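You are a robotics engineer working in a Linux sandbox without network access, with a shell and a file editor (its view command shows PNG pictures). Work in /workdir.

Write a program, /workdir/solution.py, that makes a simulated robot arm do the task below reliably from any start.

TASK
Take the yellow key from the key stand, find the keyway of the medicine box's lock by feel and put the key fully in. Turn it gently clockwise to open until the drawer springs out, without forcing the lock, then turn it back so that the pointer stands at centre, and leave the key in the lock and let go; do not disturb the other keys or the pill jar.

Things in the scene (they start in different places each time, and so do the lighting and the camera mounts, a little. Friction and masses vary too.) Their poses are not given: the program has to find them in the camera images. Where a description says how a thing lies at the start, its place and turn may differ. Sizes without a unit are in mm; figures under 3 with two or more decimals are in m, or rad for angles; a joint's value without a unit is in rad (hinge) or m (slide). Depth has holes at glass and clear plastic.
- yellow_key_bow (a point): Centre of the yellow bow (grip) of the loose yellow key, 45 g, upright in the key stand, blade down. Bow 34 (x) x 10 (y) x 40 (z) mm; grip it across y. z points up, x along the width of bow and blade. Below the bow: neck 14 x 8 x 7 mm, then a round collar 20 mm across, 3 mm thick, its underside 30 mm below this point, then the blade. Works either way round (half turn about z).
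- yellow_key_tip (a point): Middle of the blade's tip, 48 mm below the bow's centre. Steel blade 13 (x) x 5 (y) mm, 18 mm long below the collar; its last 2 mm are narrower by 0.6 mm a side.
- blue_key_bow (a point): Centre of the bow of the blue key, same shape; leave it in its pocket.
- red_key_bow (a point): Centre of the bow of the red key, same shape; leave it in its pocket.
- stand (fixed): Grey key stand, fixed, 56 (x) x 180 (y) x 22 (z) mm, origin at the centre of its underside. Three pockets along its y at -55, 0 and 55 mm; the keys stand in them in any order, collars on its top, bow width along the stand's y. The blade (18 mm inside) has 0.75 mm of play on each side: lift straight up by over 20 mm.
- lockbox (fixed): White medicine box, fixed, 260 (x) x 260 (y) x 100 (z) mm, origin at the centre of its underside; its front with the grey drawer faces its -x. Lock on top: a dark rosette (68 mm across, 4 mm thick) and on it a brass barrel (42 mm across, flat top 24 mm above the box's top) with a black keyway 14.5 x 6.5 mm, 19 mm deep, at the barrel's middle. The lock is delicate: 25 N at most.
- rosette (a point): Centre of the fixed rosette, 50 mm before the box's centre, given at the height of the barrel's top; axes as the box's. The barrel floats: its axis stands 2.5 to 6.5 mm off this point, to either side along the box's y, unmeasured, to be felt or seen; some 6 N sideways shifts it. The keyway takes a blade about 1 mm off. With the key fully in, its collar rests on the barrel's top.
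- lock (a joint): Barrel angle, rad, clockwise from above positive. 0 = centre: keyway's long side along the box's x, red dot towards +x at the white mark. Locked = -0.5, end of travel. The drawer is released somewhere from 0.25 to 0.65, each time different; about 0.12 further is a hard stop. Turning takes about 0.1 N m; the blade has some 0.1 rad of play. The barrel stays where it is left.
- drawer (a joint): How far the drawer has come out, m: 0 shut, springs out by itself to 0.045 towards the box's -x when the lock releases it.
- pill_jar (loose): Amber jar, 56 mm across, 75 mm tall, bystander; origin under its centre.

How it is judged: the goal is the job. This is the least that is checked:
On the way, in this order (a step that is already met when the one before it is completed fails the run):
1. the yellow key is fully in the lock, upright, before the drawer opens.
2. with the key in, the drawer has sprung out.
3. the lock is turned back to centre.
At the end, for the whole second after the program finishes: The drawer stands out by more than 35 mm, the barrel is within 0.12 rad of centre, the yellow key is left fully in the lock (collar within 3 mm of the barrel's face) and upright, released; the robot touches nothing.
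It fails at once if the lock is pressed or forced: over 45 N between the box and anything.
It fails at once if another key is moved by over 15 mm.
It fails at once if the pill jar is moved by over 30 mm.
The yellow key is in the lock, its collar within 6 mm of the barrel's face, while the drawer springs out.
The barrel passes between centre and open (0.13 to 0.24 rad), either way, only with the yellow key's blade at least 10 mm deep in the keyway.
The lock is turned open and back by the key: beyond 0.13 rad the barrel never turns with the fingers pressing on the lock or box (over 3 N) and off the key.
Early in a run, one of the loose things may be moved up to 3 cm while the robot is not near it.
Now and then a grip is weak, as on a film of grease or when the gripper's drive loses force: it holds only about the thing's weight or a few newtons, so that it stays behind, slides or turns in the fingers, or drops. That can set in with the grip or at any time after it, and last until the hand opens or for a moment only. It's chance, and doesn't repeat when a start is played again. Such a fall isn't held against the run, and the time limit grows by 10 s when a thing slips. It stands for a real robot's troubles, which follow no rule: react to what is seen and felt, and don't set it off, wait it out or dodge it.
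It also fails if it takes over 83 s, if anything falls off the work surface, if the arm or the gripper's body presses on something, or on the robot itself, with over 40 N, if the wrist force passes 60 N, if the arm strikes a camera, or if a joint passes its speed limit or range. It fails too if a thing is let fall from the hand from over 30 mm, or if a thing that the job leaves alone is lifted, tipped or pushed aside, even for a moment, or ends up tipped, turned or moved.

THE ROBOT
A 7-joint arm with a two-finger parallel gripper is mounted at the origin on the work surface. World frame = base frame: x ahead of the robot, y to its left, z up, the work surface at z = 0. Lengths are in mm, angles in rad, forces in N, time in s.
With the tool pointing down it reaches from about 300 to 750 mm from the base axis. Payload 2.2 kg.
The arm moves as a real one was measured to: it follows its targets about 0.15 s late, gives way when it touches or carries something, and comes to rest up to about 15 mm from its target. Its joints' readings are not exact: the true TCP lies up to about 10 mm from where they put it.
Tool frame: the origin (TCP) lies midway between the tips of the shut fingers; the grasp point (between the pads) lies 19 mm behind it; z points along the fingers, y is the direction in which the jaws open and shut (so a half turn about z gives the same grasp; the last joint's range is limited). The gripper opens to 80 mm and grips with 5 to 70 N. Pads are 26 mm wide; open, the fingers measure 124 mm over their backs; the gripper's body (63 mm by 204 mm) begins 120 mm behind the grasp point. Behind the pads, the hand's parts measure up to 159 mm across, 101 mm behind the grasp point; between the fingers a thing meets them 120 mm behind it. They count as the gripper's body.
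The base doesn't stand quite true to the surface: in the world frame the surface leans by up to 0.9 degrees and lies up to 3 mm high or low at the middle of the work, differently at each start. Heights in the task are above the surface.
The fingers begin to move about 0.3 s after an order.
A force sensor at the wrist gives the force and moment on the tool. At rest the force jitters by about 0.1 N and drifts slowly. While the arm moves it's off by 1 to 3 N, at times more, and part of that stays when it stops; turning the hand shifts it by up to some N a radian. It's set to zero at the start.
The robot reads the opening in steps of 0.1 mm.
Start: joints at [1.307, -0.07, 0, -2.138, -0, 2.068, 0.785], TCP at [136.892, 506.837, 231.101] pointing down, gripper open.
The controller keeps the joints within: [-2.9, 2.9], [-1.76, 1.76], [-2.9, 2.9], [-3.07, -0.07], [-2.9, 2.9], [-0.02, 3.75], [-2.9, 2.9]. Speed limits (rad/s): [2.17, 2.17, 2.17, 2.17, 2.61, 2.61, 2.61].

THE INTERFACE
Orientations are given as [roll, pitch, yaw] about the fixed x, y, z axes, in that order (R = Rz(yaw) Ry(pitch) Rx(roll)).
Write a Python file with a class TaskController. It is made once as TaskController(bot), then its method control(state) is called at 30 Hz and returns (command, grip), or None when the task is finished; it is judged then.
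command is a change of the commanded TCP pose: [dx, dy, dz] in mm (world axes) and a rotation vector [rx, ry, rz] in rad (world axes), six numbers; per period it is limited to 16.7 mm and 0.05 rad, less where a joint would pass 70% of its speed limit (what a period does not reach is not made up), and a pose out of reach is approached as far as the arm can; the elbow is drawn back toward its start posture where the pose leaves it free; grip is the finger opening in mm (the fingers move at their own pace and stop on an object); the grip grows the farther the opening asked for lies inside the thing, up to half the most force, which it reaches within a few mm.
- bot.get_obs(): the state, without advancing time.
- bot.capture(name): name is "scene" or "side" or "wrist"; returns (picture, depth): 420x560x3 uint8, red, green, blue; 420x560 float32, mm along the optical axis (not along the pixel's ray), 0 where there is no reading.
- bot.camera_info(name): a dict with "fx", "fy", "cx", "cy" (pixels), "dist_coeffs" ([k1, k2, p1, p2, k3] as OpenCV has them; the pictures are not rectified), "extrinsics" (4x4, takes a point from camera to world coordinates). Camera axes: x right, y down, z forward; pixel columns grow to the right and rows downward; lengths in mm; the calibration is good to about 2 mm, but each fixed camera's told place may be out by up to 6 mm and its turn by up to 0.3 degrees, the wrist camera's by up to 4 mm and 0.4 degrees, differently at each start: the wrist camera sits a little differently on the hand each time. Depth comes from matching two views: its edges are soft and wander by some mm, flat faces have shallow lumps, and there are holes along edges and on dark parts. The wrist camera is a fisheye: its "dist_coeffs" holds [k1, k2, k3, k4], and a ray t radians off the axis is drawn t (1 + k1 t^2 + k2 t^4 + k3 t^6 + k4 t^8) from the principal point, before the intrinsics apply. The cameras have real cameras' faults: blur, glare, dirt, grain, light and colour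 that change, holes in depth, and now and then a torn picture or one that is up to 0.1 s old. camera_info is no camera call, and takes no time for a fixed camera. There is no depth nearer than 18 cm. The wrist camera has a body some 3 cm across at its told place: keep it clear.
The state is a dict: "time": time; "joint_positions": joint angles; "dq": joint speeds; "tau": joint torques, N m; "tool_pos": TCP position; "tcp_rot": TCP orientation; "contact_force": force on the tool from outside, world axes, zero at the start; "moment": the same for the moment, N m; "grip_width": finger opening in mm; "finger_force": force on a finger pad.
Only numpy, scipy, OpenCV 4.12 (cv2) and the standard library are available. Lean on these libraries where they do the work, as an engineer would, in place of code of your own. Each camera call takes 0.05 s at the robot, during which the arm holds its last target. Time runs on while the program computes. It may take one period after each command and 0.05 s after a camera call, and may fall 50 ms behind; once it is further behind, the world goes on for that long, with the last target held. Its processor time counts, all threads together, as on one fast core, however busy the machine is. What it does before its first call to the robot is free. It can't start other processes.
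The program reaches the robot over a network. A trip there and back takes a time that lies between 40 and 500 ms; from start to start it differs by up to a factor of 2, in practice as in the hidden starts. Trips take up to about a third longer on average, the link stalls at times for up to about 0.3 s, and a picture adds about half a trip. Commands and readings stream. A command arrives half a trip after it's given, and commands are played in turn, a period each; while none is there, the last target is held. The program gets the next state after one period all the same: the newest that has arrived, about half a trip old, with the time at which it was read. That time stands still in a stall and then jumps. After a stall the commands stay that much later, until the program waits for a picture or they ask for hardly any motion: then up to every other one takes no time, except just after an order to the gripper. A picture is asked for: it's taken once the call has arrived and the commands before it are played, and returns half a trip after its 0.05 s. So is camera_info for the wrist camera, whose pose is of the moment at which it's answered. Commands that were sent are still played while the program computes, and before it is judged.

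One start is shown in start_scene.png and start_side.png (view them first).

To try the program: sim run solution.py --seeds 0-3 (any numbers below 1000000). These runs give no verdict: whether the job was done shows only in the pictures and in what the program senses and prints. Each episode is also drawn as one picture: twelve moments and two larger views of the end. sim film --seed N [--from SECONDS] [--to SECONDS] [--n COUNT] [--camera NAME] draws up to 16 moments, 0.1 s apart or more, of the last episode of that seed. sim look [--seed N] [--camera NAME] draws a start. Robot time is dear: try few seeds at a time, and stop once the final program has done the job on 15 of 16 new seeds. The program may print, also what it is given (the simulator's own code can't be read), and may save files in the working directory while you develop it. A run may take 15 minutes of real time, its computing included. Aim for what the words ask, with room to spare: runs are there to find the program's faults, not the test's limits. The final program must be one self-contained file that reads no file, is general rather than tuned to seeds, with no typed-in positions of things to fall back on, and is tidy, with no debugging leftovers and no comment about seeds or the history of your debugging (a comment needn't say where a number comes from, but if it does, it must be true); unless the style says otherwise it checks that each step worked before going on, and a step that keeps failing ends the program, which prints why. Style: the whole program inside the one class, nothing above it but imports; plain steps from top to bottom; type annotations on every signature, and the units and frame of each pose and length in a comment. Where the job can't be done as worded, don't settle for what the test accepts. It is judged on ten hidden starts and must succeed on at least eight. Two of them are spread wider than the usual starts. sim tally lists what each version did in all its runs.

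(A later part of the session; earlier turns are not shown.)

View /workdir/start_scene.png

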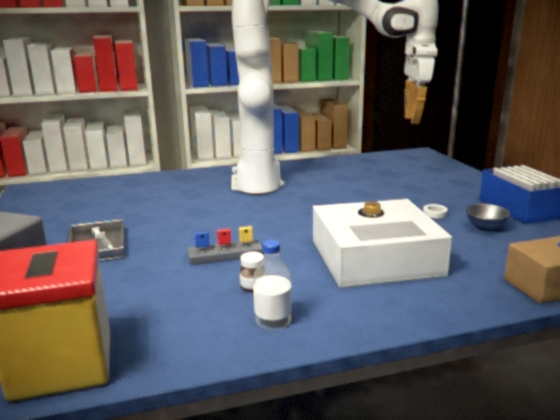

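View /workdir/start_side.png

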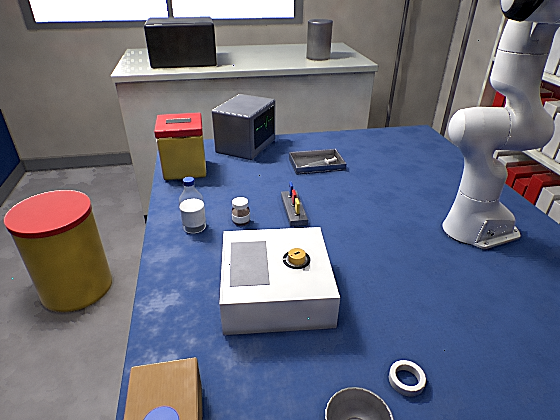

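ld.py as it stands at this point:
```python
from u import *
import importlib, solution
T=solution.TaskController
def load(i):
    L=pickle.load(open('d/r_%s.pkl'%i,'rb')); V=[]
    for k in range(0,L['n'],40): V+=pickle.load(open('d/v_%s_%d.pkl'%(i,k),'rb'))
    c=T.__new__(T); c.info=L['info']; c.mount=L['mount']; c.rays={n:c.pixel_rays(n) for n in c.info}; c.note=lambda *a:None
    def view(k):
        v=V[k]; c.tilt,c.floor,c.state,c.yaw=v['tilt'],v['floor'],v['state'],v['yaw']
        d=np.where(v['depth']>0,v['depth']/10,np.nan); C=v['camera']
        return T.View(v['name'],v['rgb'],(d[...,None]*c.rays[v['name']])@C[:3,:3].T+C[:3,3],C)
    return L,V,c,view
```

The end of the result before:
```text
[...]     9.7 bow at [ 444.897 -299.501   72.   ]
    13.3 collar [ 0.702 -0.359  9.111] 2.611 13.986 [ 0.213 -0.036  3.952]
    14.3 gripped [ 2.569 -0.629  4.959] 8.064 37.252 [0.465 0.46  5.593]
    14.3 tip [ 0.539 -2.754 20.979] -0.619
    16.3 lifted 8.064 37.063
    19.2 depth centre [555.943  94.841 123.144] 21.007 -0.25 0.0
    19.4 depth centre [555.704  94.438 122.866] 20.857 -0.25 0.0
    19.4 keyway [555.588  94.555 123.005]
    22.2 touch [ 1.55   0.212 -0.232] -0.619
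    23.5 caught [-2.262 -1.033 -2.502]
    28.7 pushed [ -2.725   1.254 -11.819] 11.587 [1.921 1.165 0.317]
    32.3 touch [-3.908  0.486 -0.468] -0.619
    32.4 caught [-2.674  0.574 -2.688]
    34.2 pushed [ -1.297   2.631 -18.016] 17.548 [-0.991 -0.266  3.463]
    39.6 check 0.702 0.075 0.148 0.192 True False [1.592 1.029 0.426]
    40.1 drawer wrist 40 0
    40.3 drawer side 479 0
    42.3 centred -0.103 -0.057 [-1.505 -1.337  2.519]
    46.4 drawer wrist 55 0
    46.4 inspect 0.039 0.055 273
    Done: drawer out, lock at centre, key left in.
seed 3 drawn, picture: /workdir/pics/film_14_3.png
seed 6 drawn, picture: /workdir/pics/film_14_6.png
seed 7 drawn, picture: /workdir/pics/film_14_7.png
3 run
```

```bash
cd /workdir; cat > tr.py <<'E'
from ld import *
import sys
L=pickle.load(open('d/r_%s.pkl'%sys.argv[1],'rb')); a,bb=map(float,sys.argv[2:4]); st=int(sys.argv[4]) if len(sys.argv)>4 else 4
b=([w[1] for t,w in L['notes'] if w[0]=='keyway' and t<a] or [np.zeros(3)+[1e-3,0,0]])[-1]
A=Rot.from_euler('z',np.arctan2(b[1],b[0])).inv()
for l in L['log'][::st]:
    t=l['s']['time']
    if a<t<bb: print('%.2f'%t,A.apply(l['goal']+l['trim'][:3]-b).round(1),A.apply(l['pos']-b).round(1),(A.apply(l['rot'])*1000).round(),A.apply(l['s']['contact_force']).round(1),A.apply(l['s']['moment']).round(2),round(l['s']['grip_width'],1),round(l['s']['finger_force'],1))
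E
python3 tr.py 730142 20 34.5 5; python3 tr.py 721983 21 27 5; python3 -c "
from ld import *
L,V,c,view=load('760935'); o=[cv2.resize(V[k]['rgb'][100:260,200:360,::-1],(640,640),interpolation=cv2.INTER_CUBIC) for k in (3,5)]; cv2.imwrite('m.png',np.hstack(o)); v=view(5); print(c.top_view(v,np.array([599,-226,72.]),1.28,10,2)[5])"
```

View /workdir/m.png

```text
20.02 [ 0.  0. 36.] [-30.2  -0.7  40.5] [ -7.  13. -19.] [-0.6 -0.5 -0.9] [0.01 0.09 0.  ] 8.1 37.1
20.21 [ 0.3 -0.2 35.3] [-4.7  2.8 35.7] [-13.  16. -18.] [ 1.6  1.  -0.1] [ 0.02 -0.04  0.  ] 8.1 37.1
20.36 [ 0.5 -1.2 31.6] [ 1.   2.8 31.9] [-16.  13. -18.] [ 0.2 -0.2 -1.1] [-0.03  0.06  0.01] 8.1 37.1
20.53 [ 0.1 -2.  27.9] [ 1.3  2.4 32. ] [-14.  13. -17.] [-0.3 -0.3 -0.3] [-0.01  0.1  -0.  ] 8.1 37.1
20.70 [-0.3 -2.7 24.3] [ 0.9  1.6 30.7] [-11.  11. -14.] [-0.5 -0.5 -0.3] [-0.01  0.1  -0.  ] 8.1 37.1
20.87 [-0.4 -3.  20.6] [-0.3  0.7 26.7] [ -9.   4. -11.] [-0.1 -0.3 -0.4] [-0.01  0.09  0.  ] 8.1 37.1
21.04 [-0.  -3.1 16.9] [-1.6  0.1 22.6] [-7. -3. -9.] [-0.1 -0.6 -0.8] [-0.    0.08 -0.  ] 8.1 37.1
21.20 [ 0.7 -3.1 13.3] [-2.6 -0.1 19.5] [-6. -9. -7.] [ 0.  -0.7 -0.4] [-0.    0.07  0.  ] 8.1 37.1
21.37 [ 1.8 -3.   9.6] [-3.7 -0.2 16.2] [ -5. -15.  -5.] [ 0.2 -0.2 -0.5] [ 0.    0.05 -0.  ] 8.1 37.1
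21.54 [ 3.2 -3.   5.9] [-4.7 -0.2 12.5] [ -4. -21.  -3.] [-0.  -0.3 -0.7] [-0.    0.05 -0.  ] 8.1 37.1
21.70 [ 4.6 -2.9  2.3] [-3.6 -0.2  9.3] [ -3. -20.  -2.] [-0.2 -0.9 -0.2] [0.01 0.05 0.  ] 8.1 37.1
21.87 [ 5.4 -2.9 -1.4] [-1.7 -0.1  5.6] [ -2. -18.  -2.] [ 0.  -0.4 -0.3] [0.01 0.04 0.  ] 8.1 37.1
22.03 [ 5.6 -2.9 -5.1] [ 0.1 -0.   2. ] [ -2. -16.  -1.] [-0.2 -0.4 -0.3] [0.01 0.04 0.  ] 8.1 37.1
22.20 [ 5.6 -2.9 -6.5] [ 1.3 -0.  -0.3] [ -1. -12.  -1.] [-1.  -0.2  3.9] [0.02 0.32 0.  ] 8.1 37.5
22.37 [ 3.9 -7.7 -6. ] [ 2.2 -0.1 -0.4] [-1. -9. -0.] [-1.6 -0.5  6.1] [0.05 0.48 0.  ] 8.1 37.7
22.52 [ 2.3 -8.  -5. ] [ 2.5 -0.6 -0.4] [ 0. -8.  0.] [-1.2  0.9  6.4] [0.44 0.36 0.01] 8.1 37.7
22.71 [ 0.6 -2.  -4.2] [ 3.5 -4.8 -0.4] [ 1. -5.  7.] [-0.   0.5  5.7] [ 0.38  0.11 -0.  ] 8.1 37.7
22.87 [-1.1  3.4 -3.4] [ 3.5 -4.8 -0.3] [ 2. -4.  7.] [ 0.1 -1.6  5.6] [-0.42 -0.01 -0.01] 8.1 37.7
23.03 [-1.8  2.  -3.1] [ 2.4  0.7 -0.3] [ 2. -4.  1.] [ 0.1 -1.8  4. ] [-0.32 -0.04 -0.01] 8.1 37.7
23.20 [-2.3 -4.2 -3.1] [ 0.7  5.9 -0.1] [ 3. -5. -2.] [ 0.6 -0.1  3.5] [-0.06 -0.13 -0.  ] 8.1 37.6
23.37 [-2.8 -7.  -3.4] [-0.1  3.4 -0.3] [ 4. -4.  2.] [0.4 0.7 2.4] [ 0.21 -0.05  0.01] 8.1 37.4
23.54 [-3.2 -4.8 -5. ] [-2.3 -0.4 -2.3] [ 5. -8.  9.] [-0.4  2.5  2.6] [0.76 0.01 0.02] 8.1 37.6
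23.69 [-3.3 -3.1 -6.5] [-2.3 -0.4 -2.4] [ 5. -8.  9.] [-0.2  2.1  3.7] [0.84 0.09 0.01] 8.1 37.6
23.87 [-3.4 -2.1 -7.3] [-2.2 -0.2 -2.5] [ 6. -7.  8.] [-0.4  0.9  5.2] [0.45 0.14 0.01] 8.1 37.7
24.02 [-3.6 -1.6 -7.7] [-2.2  0.  -2.6] [ 6. -6.  8.] [-0.6  0.2  6. ] [0.23 0.16 0.  ] 8.1 37.8
24.20 [-3.8 -1.4 -7.8] [-2.2  0.1 -2.6] [ 6. -5.  8.] [-0.4 -0.3  6.3] [0.1  0.16 0.  ] 8.1 37.8
24.37 [-4.  -1.2 -7.8] [-2.2  0.1 -2.6] [ 7. -4.  7.] [-0.5 -0.2  6.5] [0.06 0.14 0.01] 8.1 37.8
24.53 [-4.2 -1.1 -7.8] [-2.3  0.2 -2.6] [ 7. -4.  7.] [-0.4 -0.4  6.6] [ 0.04  0.12 -0.  ] 8.1 37.8
24.71 [-4.3 -1.  -7.8] [-2.3  0.2 -2.6] [ 8. -3.  7.] [-0.4 -0.5  6.3] [ 0.03  0.08 -0.  ] 8.1 37.8
24.85 [-4.4 -0.9 -7.9] [-2.3  0.2 -2.6] [ 8. -3.  7.] [-0.2 -0.3  6.3] [0.02 0.06 0.  ] 8.1 37.8
25.02 [-4.5 -0.8 -7.9] [-2.3  0.2 -2.6] [ 8. -3.  7.] [-0.1 -0.5  6.4] [ 0.02  0.05 -0.  ] 8.1 37.9
25.20 [-4.5 -0.8 -7.9] [-2.3  0.2 -2.7] [ 8. -2.  7.] [ 0.1 -0.5  6.4] [ 0.01  0.04 -0.01] 8.1 37.9
25.37 [-4.6 -0.7 -7.9] [-2.3  0.2 -2.6] [ 9. -2.  7.] [-0.2 -0.5  6.5] [ 0.01  0.03 -0.  ] 8.1 37.9
25.53 [-4.5 -0.6 -8.4] [-2.3  0.2 -2.6] [ 9. -2. 27.] [-0.2 -0.5  6.5] [ 0.02  0.03 -0.  ] 8.1 37.9
25.70 [-4.5 -0.6 -9.9] [-2.3  0.2 -2.6] [ 9. -2. 56.] [-0.  -0.6  6.7] [-0.01  0.04 -0.01] 8.1 37.9
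25.87 [ -4.7  -0.8 -10.9] [-2.3  0.4 -2.8] [ 9. -2. 30.] [-0.4 -1.   7.8] [-0.21  0.13 -0.01] 8.1 38.0
26.03 [ -4.9  -1.  -11.4] [-2.3  0.3 -2.9] [  9.  -1. -29.] [-0.5 -0.6  8.8] [-0.13  0.19 -0.01] 8.1 38.1
26.20 [ -5.2  -0.7 -11.5] [-2.4  0.2 -2.9] [ 10.  -1. -57.] [-0.6  0.4  9.3] [0.26 0.18 0.  ] 8.1 38.1
26.36 [ -5.5  -0.3 -11.5] [-2.3  0.3 -2.9] [ 10.   1. -10.] [-0.4  0.4  9.6] [0.22 0.12 0.01] 8.1 38.1
26.53 [ -5.6   0.  -11.4] [-2.2  0.5 -3. ] [10.  2. 58.] [-0.3 -0.1  9.3] [0.14 0.07 0.01] 8.1 38.2
26.71 [ -5.6  -0.1 -11.5] [-2.2  0.6 -3. ] [10.  3. 86.] [-0.4 -1.3  9.2] [-0.28  0.05 -0.02] 8.1 38.2
26.87 [ -5.8  -0.4 -11.5] [-2.3  0.6 -3. ] [10.  2. 39.] [-0.2 -1.2  9.3] [-0.29  0.09 -0.01] 8.1 38.2
27.03 [ -5.9  -0.7 -11.6] [-2.4  0.4 -3. ] [ 10.   2. -27.] [-0.2 -1.   9.4] [-0.18  0.05 -0.01] 8.1 38.2
27.20 [ -5.9  -0.6 -11.5] [-2.4  0.2 -3. ] [ 10.   2. -56.] [-0.2  0.1  9.4] [0.24 0.04 0.01] 8.1 38.2
27.37 [ -5.8  -0.3 -11.6] [-2.3  0.3 -3. ] [11.  3. -9.] [0.  0.1 9.3] [ 0.22 -0.   -0.  ] 8.1 38.2
27.52 [ -5.8   0.1 -11.7] [-2.3  0.5 -3. ] [11.  4. 58.] [-0.  -0.   9.2] [0.15 0.   0.  ] 8.1 38.2
27.70 [ -5.8   0.  -11.8] [-2.3  0.6 -3. ] [11.  4. 86.] [-0.1 -1.2  9.2] [-0.22 -0.01 -0.01] 8.1 38.2
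27.86 [ -5.9  -0.4 -11.8] [-2.3  0.5 -3. ] [11.  3. 40.] [-0.1 -1.4  9.5] [-0.29  0.03 -0.01] 8.1 38.2
28.03 [ -4.9  -0.2 -12.5] [-2.9  2.2 -8.6] [10.  7. -9.] [3.1 0.3 0.2] [ 0.23 -0.98  0.  ] 8.1 37.5
28.20 [ -3.4   0.4 -13.4] [ -2.8   2.  -10. ] [10.  8. -9.] [ 2.8  0.8 -0.5] [ 0.43 -0.93  0.  ] 8.1 37.5
28.38 [ -1.9   1.1 -14.4] [ -2.6   1.4 -10. ] [11.  8. -6.] [2.9 0.5 0.1] [ 0.32 -0.83  0.  ] 8.1 37.5
28.53 [ -0.7   1.4 -15.2] [ -2.5   1.3 -10.5] [11.  8. -5.] [ 2.2 -0.1  0.3] [ 0.18 -0.74  0.  ] 8.1 37.4
28.70 [  0.    1.7 -13.1] [ -2.5   1.8 -12.1] [10.  7. -5.] [ 2.  -0.1 -0.4] [ 0.14 -0.63 -0.  ] 8.1 37.4
28.87 [ 0.   1.7 -6.4] [ -2.5   2.2 -13.6] [10.  6. -5.] [ 1.8  0.1 -0.3] [ 0.13 -0.54 -0.  ] 8.1 37.4
29.03 [0.  1.7 0.3] [ -2.1   2.3 -13.7] [10.  7. -5.] [ 0.2 -0.4 -0.5] [ 0.07  0.01 -0.  ] 8.1 37.3
29.21 [0.  1.7 6.9] [  0.1   1.9 -11.5] [11. 11. -4.] [-2.5 -0.5 -1. ] [-0.09  0.99 -0.01] 8.1 37.1
29.37 [ 0.   1.7 13.6] [ 0.1  1.6 -7.7] [11. 13. -4.] [-2.6 -1.  -1.3] [-0.1   0.91 -0.01] 8.1 37.2
29.53 [ 0.   1.7 20.3] [0.8 1.5 0.3] [11. 17. -4.] [-1.5 -0.9 -1.6] [-0.04  0.54 -0.01] 8.1 37.3
29.69 [ 0.   1.7 26.9] [5.4 1.9 9.2] [12. 30. -4.] [ 0.  -0.3 -0.4] [0.05 0.11 0.01] 8.1 37.3
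29.87 [ 0.   1.6 31. ] [ 5.8  1.9 15.8] [12. 30. -4.] [-0.4 -0.4 -1.3] [ 0.04  0.15 -0.  ] 8.1 37.3
30.03 [ 0.   0.7 31. ] [ 5.8  1.7 22.1] [13. 30. -4.] [ 0.2 -0.2 -0.6] [0.04 0.15 0.  ] 8.1 37.3
30.20 [ 0.  0. 31.] [ 5.5  1.2 27.2] [13. 29. -3.] [-0.4 -0.1 -0.1] [0.07 0.14 0.  ] 8.1 37.3
30.35 [ 0.  0. 31.] [ 4.3 -0.9 27.2] [13. 25.  1.] [-0.4 -0.6 -0.9] [0.04 0.15 0.  ] 8.1 37.3
30.52 [-1.   0.7 28.1] [ 3.7 -2.9 27.4] [14. 23.  4.] [-0.1 -0.3 -0.5] [0.03 0.13 0.  ] 8.1 37.3
30.70 [-2.2  1.7 24.4] [ 3.5 -2.9 27.5] [14. 22.  4.] [-0.1 -0.1 -0.5] [ 0.05  0.12 -0.  ] 8.1 37.3
30.87 [-3.1  2.6 20.7] [ 2.3 -2.8 26.7] [14. 18.  4.] [-0.2 -0.6 -0.3] [ 0.03  0.12 -0.  ] 8.1 37.3
31.03 [-3.7  3.4 17.1] [ 1.2 -2.1 23.3] [12. 12.  4.] [ 0.1 -0.5 -0.6] [0.03 0.1  0.  ] 8.1 37.3
31.20 [-3.8  3.9 13.4] [-0.1 -1.1 19.2] [10.  4.  5.] [-0.2 -0.5 -0.6] [ 0.04  0.09 -0.01] 8.1 37.3
31.37 [-3.5  4.1  9.7] [-1.3 -0.4 15.7] [ 8. -2.  6.] [-0.2 -0.4 -0.3] [ 0.03  0.08 -0.  ] 8.1 37.3
31.53 [-2.9  4.2  6.1] [-2.4 -0.  12.4] [ 7. -8.  6.] [ 0.2 -0.5 -0.7] [ 0.02  0.06 -0.  ] 8.1 37.3
31.70 [-1.8  4.1  2.4] [-3.7  0.4  8.9] [  5. -14.   6.] [-0.4 -0.5 -0.2] [ 0.02  0.05 -0.  ] 8.1 37.3
31.87 [-0.4  3.9 -1.3] [-4.9  0.7  5.4] [  4. -20.   4.] [-0.2 -0.2 -0.8] [0.03 0.04 0.01] 8.1 37.3
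32.03 [ 1.5  3.7 -4.9] [-5.9  1.   2. ] [  3. -26.   3.] [-0.3 -0.4 -0.5] [0.03 0.05 0.  ] 8.1 37.3
32.20 [ 2.6  3.4 -7.1] [-4.6  1.2 -0.5] [  2. -24.   2.] [-1.  -0.5  3.3] [ 0.02  0.32 -0.  ] 8.1 37.7
32.36 [ 3.2  7.1 -8.3] [-2.8  1.1 -1.4] [  1. -19.   1.] [-0.4 -0.2  0.2] [0.02 0.01 0.  ] 8.1 37.3
32.53 [  3.2   7.3 -11.1] [-1.9  1.  -6.5] [  1. -19.   1.] [-0.3 -0.1 -0.9] [-0.01  0.05  0.  ] 8.1 37.3
32.69 [  3.1   7.1 -14.4] [-1.4  2.8 -8.7] [  0. -19.  -2.] [-0.2 -2.1 -0.2] [-0.67 -0.   -0.01] 8.1 37.5
32.87 [  3.2   6.6 -17.7] [ -1.    2.8 -10.6] [  0. -18.  -2.] [ 0.  -1.1 -0.3] [-0.23 -0.01 -0.01] 8.1 37.5
33.04 [  3.2   6.4 -21.1] [ -1.2   2.8 -14.5] [  0. -18.  -2.] [-0.3 -0.9 -0.4] [-0.26 -0.   -0.01] 8.1 37.5
33.21 [  3.    6.2 -23.8] [ -1.1   2.8 -18. ] [  0. -19.  -2.] [-1.8 -0.8  5.1] [-0.07  0.44 -0.  ] 8.1 37.9
33.37 [  2.5   6.  -24.8] [ -0.9   2.9 -18.1] [  0. -18.  -2.] [-1.1 -1.   4.4] [-0.13  0.39 -0.  ] 8.1 37.8
33.53 [  1.8   5.8 -24.3] [ -0.9   2.9 -18.2] [  0. -18.  -2.] [-1.5 -0.8  6.2] [-0.12  0.5  -0.  ] 8.1 38.0
33.69 [  1.    5.6 -21.7] [ -0.9   2.9 -18.3] [  0. -18.  -2.] [-1.8 -0.9  7.2] [-0.1   0.55  0.  ] 8.1 38.1
33.87 [  0.2   5.5 -19.1] [ -0.9   2.8 -18.2] [  0. -18.  -2.] [-1.8 -0.9  7.1] [-0.1   0.55 -0.  ] 8.1 38.1
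34.03 [ -0.5   5.4 -17.3] [ -0.9   2.8 -18.1] [  0. -18.  -2.] [-1.3 -0.9  4.4] [-0.07  0.44 -0.  ] 8.1 37.9
34.20 [ -1.    5.3 -16.6] [ -0.8   2.8 -18. ] [ -0. -18. -15.] [-1.1 -0.7  2.8] [-0.05  0.38 -0.01] 8.1 37.7
21.07 [ 4.9 -2.3 -7.3] [ 0.2 -0.1 -0.8] [-1. -3. -1.] [-1.  -0.2  4. ] [0.03 0.41 0.01] 8.1 36.6
21.23 [ 3.9 -4.9 -7.1] [ 0.8 -0.1 -0.8] [-0. -1. -1.] [-1.6  0.   6. ] [0.09 0.59 0.  ] 8.1 36.7
21.40 [ 2.3 -8.2 -6.3] [ 0.8 -0.3 -0.8] [ 0. -1. -0.] [-1.6  1.   6.4] [0.37 0.52 0.01] 8.1 36.7
21.56 [ 0.6 -4.2 -5.6] [ 1.6 -3.2 -0.7] [-1.  2.  6.] [-0.4  1.3  5.7] [0.4  0.16 0.01] 8.1 36.7
21.73 [-1.1  2.5 -4.9] [ 1.8 -4.5 -0.7] [-1.  3.  8.] [ 0.  -1.3  6.2] [-0.32  0.09 -0.01] 8.1 36.7
21.90 [-2.7  4.1 -4.1] [ 1.6 -0.5 -0.7] [1. 3. 1.] [ 0.6 -1.4  5.1] [-0.39  0.01 -0.02] 8.1 36.7
22.06 [-3.   1.  -5.5] [-1.   4.1 -2.8] [ 5.  1. -2.] [ 0.9 -2.1  2.3] [-0.67 -0.16 -0.01] 8.1 36.8
22.23 [-2.7  1.  -7.3] [-1.2  3.5 -2.8] [ 5.  2. -0.] [0.7 0.8 3.7] [ 0.39 -0.14  0.01] 8.1 36.6
22.40 [-2.6  1.6 -8.2] [-1.1  3.4 -3. ] [ 4.  3. -0.] [0.1 0.9 5.3] [0.38 0.01 0.01] 7.9 36.8
22.57 [-2.7  1.9 -8.4] [-1.1  3.5 -3.1] [3. 3. 0.] [-0.1  0.3  6.4] [0.21 0.09 0.  ] 7.9 36.9
22.73 [-2.8  2.  -8.3] [-1.1  3.6 -3.1] [3. 3. 0.] [-0.1 -0.1  6.7] [0.09 0.1  0.  ] 7.9 36.9
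22.90 [-3.   2.  -8.2] [-1.1  3.6 -3.1] [2. 4. 1.] [-0.  -0.2  6.6] [ 0.02  0.07 -0.  ] 7.9 36.9
23.07 [-3.   1.9 -8.2] [-1.1  3.6 -3.1] [1. 4. 1.] [ 0.2 -0.3  6.4] [-0.01  0.04  0.01] 7.9 36.9
23.23 [-3.   1.8 -8.3] [-1.1  3.6 -3.1] [1. 4. 1.] [ 0.4 -0.3  6.3] [-0.    0.03 -0.  ] 7.9 36.9
23.40 [-3.   1.6 -8.3] [-1.1  3.6 -3.1] [0. 4. 1.] [ 0.3 -0.4  6.3] [0.01 0.03 0.  ] 7.9 36.9
23.57 [-3.   1.5 -8.3] [-1.1  3.6 -3.1] [0. 4. 1.] [ 0.3 -0.2  6.4] [0.03 0.04 0.  ] 7.9 36.9
23.73 [-3.   1.5 -8.3] [-1.1  3.6 -3.1] [0. 4. 1.] [ 0.3 -0.2  6.5] [0.05 0.04 0.  ] 7.9 36.9
23.90 [-2.9  1.5 -8.3] [-1.1  3.6 -3.1] [-0.  4.  1.] [ 0.4 -0.2  6.5] [0.06 0.03 0.01] 7.9 36.9
24.06 [-2.9  1.5 -8.7] [-1.1  3.6 -3.1] [-0.  4. 11.] [ 0.2 -0.1  6.3] [ 0.06  0.03 -0.  ] 7.9 36.9
24.23 [ -2.9   1.5 -10.2] [-1.1  3.6 -3.1] [-0.  4. 47.] [ 0.3 -0.   6.4] [ 0.1   0.04 -0.  ] 7.9 36.9
24.39 [ -3.    1.5 -11.3] [-1.1  3.7 -3.2] [ 3.  5. 31.] [-0.1 -0.1  7.9] [0.04 0.15 0.01] 7.9 37.0
24.56 [ -3.4   1.5 -11.5] [-1.   3.7 -3.3] [  6.   5. -22.] [-0.4 -0.   9.2] [0.05 0.25 0.01] 7.9 37.1
24.73 [ -3.7   1.9 -11.5] [-1.   3.5 -3.4] [  6.   6. -57.] [-0.5  0.9  9.4] [0.47 0.22 0.02] 7.9 37.1
24.89 [ -2.2   2.  -14.9] [-1.1  2.9 -7.6] [  5.  13. -17.] [3.3 0.5 0. ] [ 0.23 -0.99  0.01] 8.1 36.5
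25.07 [ -0.7   2.1 -18.2] [-0.9  3.1 -9.5] [ 5. 15. 50.] [3.  0.  0.5] [ 0.06 -0.77  0.01] 8.1 36.5
25.23 [  0.6   2.  -21.5] [ -0.7   3.1 -12.2] [ 5. 13. 85.] [ 2.7 -0.7  0.1] [-0.1  -0.63 -0.01] 8.1 36.5
25.39 [  1.6   1.6 -24.9] [ -0.5   3.3 -16.6] [ 7. 10. 48.] [ 2.2 -0.4  0.4] [-0.09 -0.48  0.01] 8.1 36.5
25.57 [  1.6   1.5 -26.7] [ -0.1   3.3 -18.7] [  7.  10. -18.] [-0.7 -0.1  6.8] [ 0.03  0.34 -0.01] 7.9 36.9
25.73 [  1.    1.9 -28. ] [ -0.1   3.2 -18.7] [  7.   9. -54.] [-1.   1.1  6.9] [0.42 0.37 0.02] 7.9 36.9
25.90 [  0.8   2.1 -25.4] [ -0.1   2.9 -18.7] [ 7. 10. 22.] [-0.2 -0.1  7.2] [0.15 0.18 0.  ] 7.9 36.9
26.07 [  0.6   1.8 -23. ] [ -0.1   2.9 -18.7] [ 7. 10. 26.] [-0.1 -0.7  6.8] [-0.13  0.15  0.  ] 7.9 36.9
26.23 [  0.4   1.6 -20.5] [ -0.1   2.9 -18.7] [ 6. 10. 26.] [ 0.  -0.5  6.8] [-0.09  0.15  0.01] 7.9 36.9
26.40 [  0.3   1.4 -18.6] [ -0.    2.9 -18.6] [ 6. 10. 26.] [-0.1 -0.4  5. ] [-0.04  0.15  0.  ] 7.9 36.8
26.85 [  0.3   1.4 -18.3] [  0.    2.9 -18.5] [  6.  10. -27.] [ 0.  -0.3  2.8] [-0.02  0.14  0.  ] 7.9 36.6
[[83.317 90.379 90.908]
 [88.463 95.489 94.767]
 [86.288 93.286 92.334]
 [88.513 95.515 93.768]
 [88.554 95.399 93.321]
 [84.28  90.176 88.112]
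 [86.992 92.993 89.71 ]
 [88.428 94.4   90.591]
 [84.019 90.716 86.771]
 [81.682 88.722 84.373]
 [81.937 89.528 85.839]]
```

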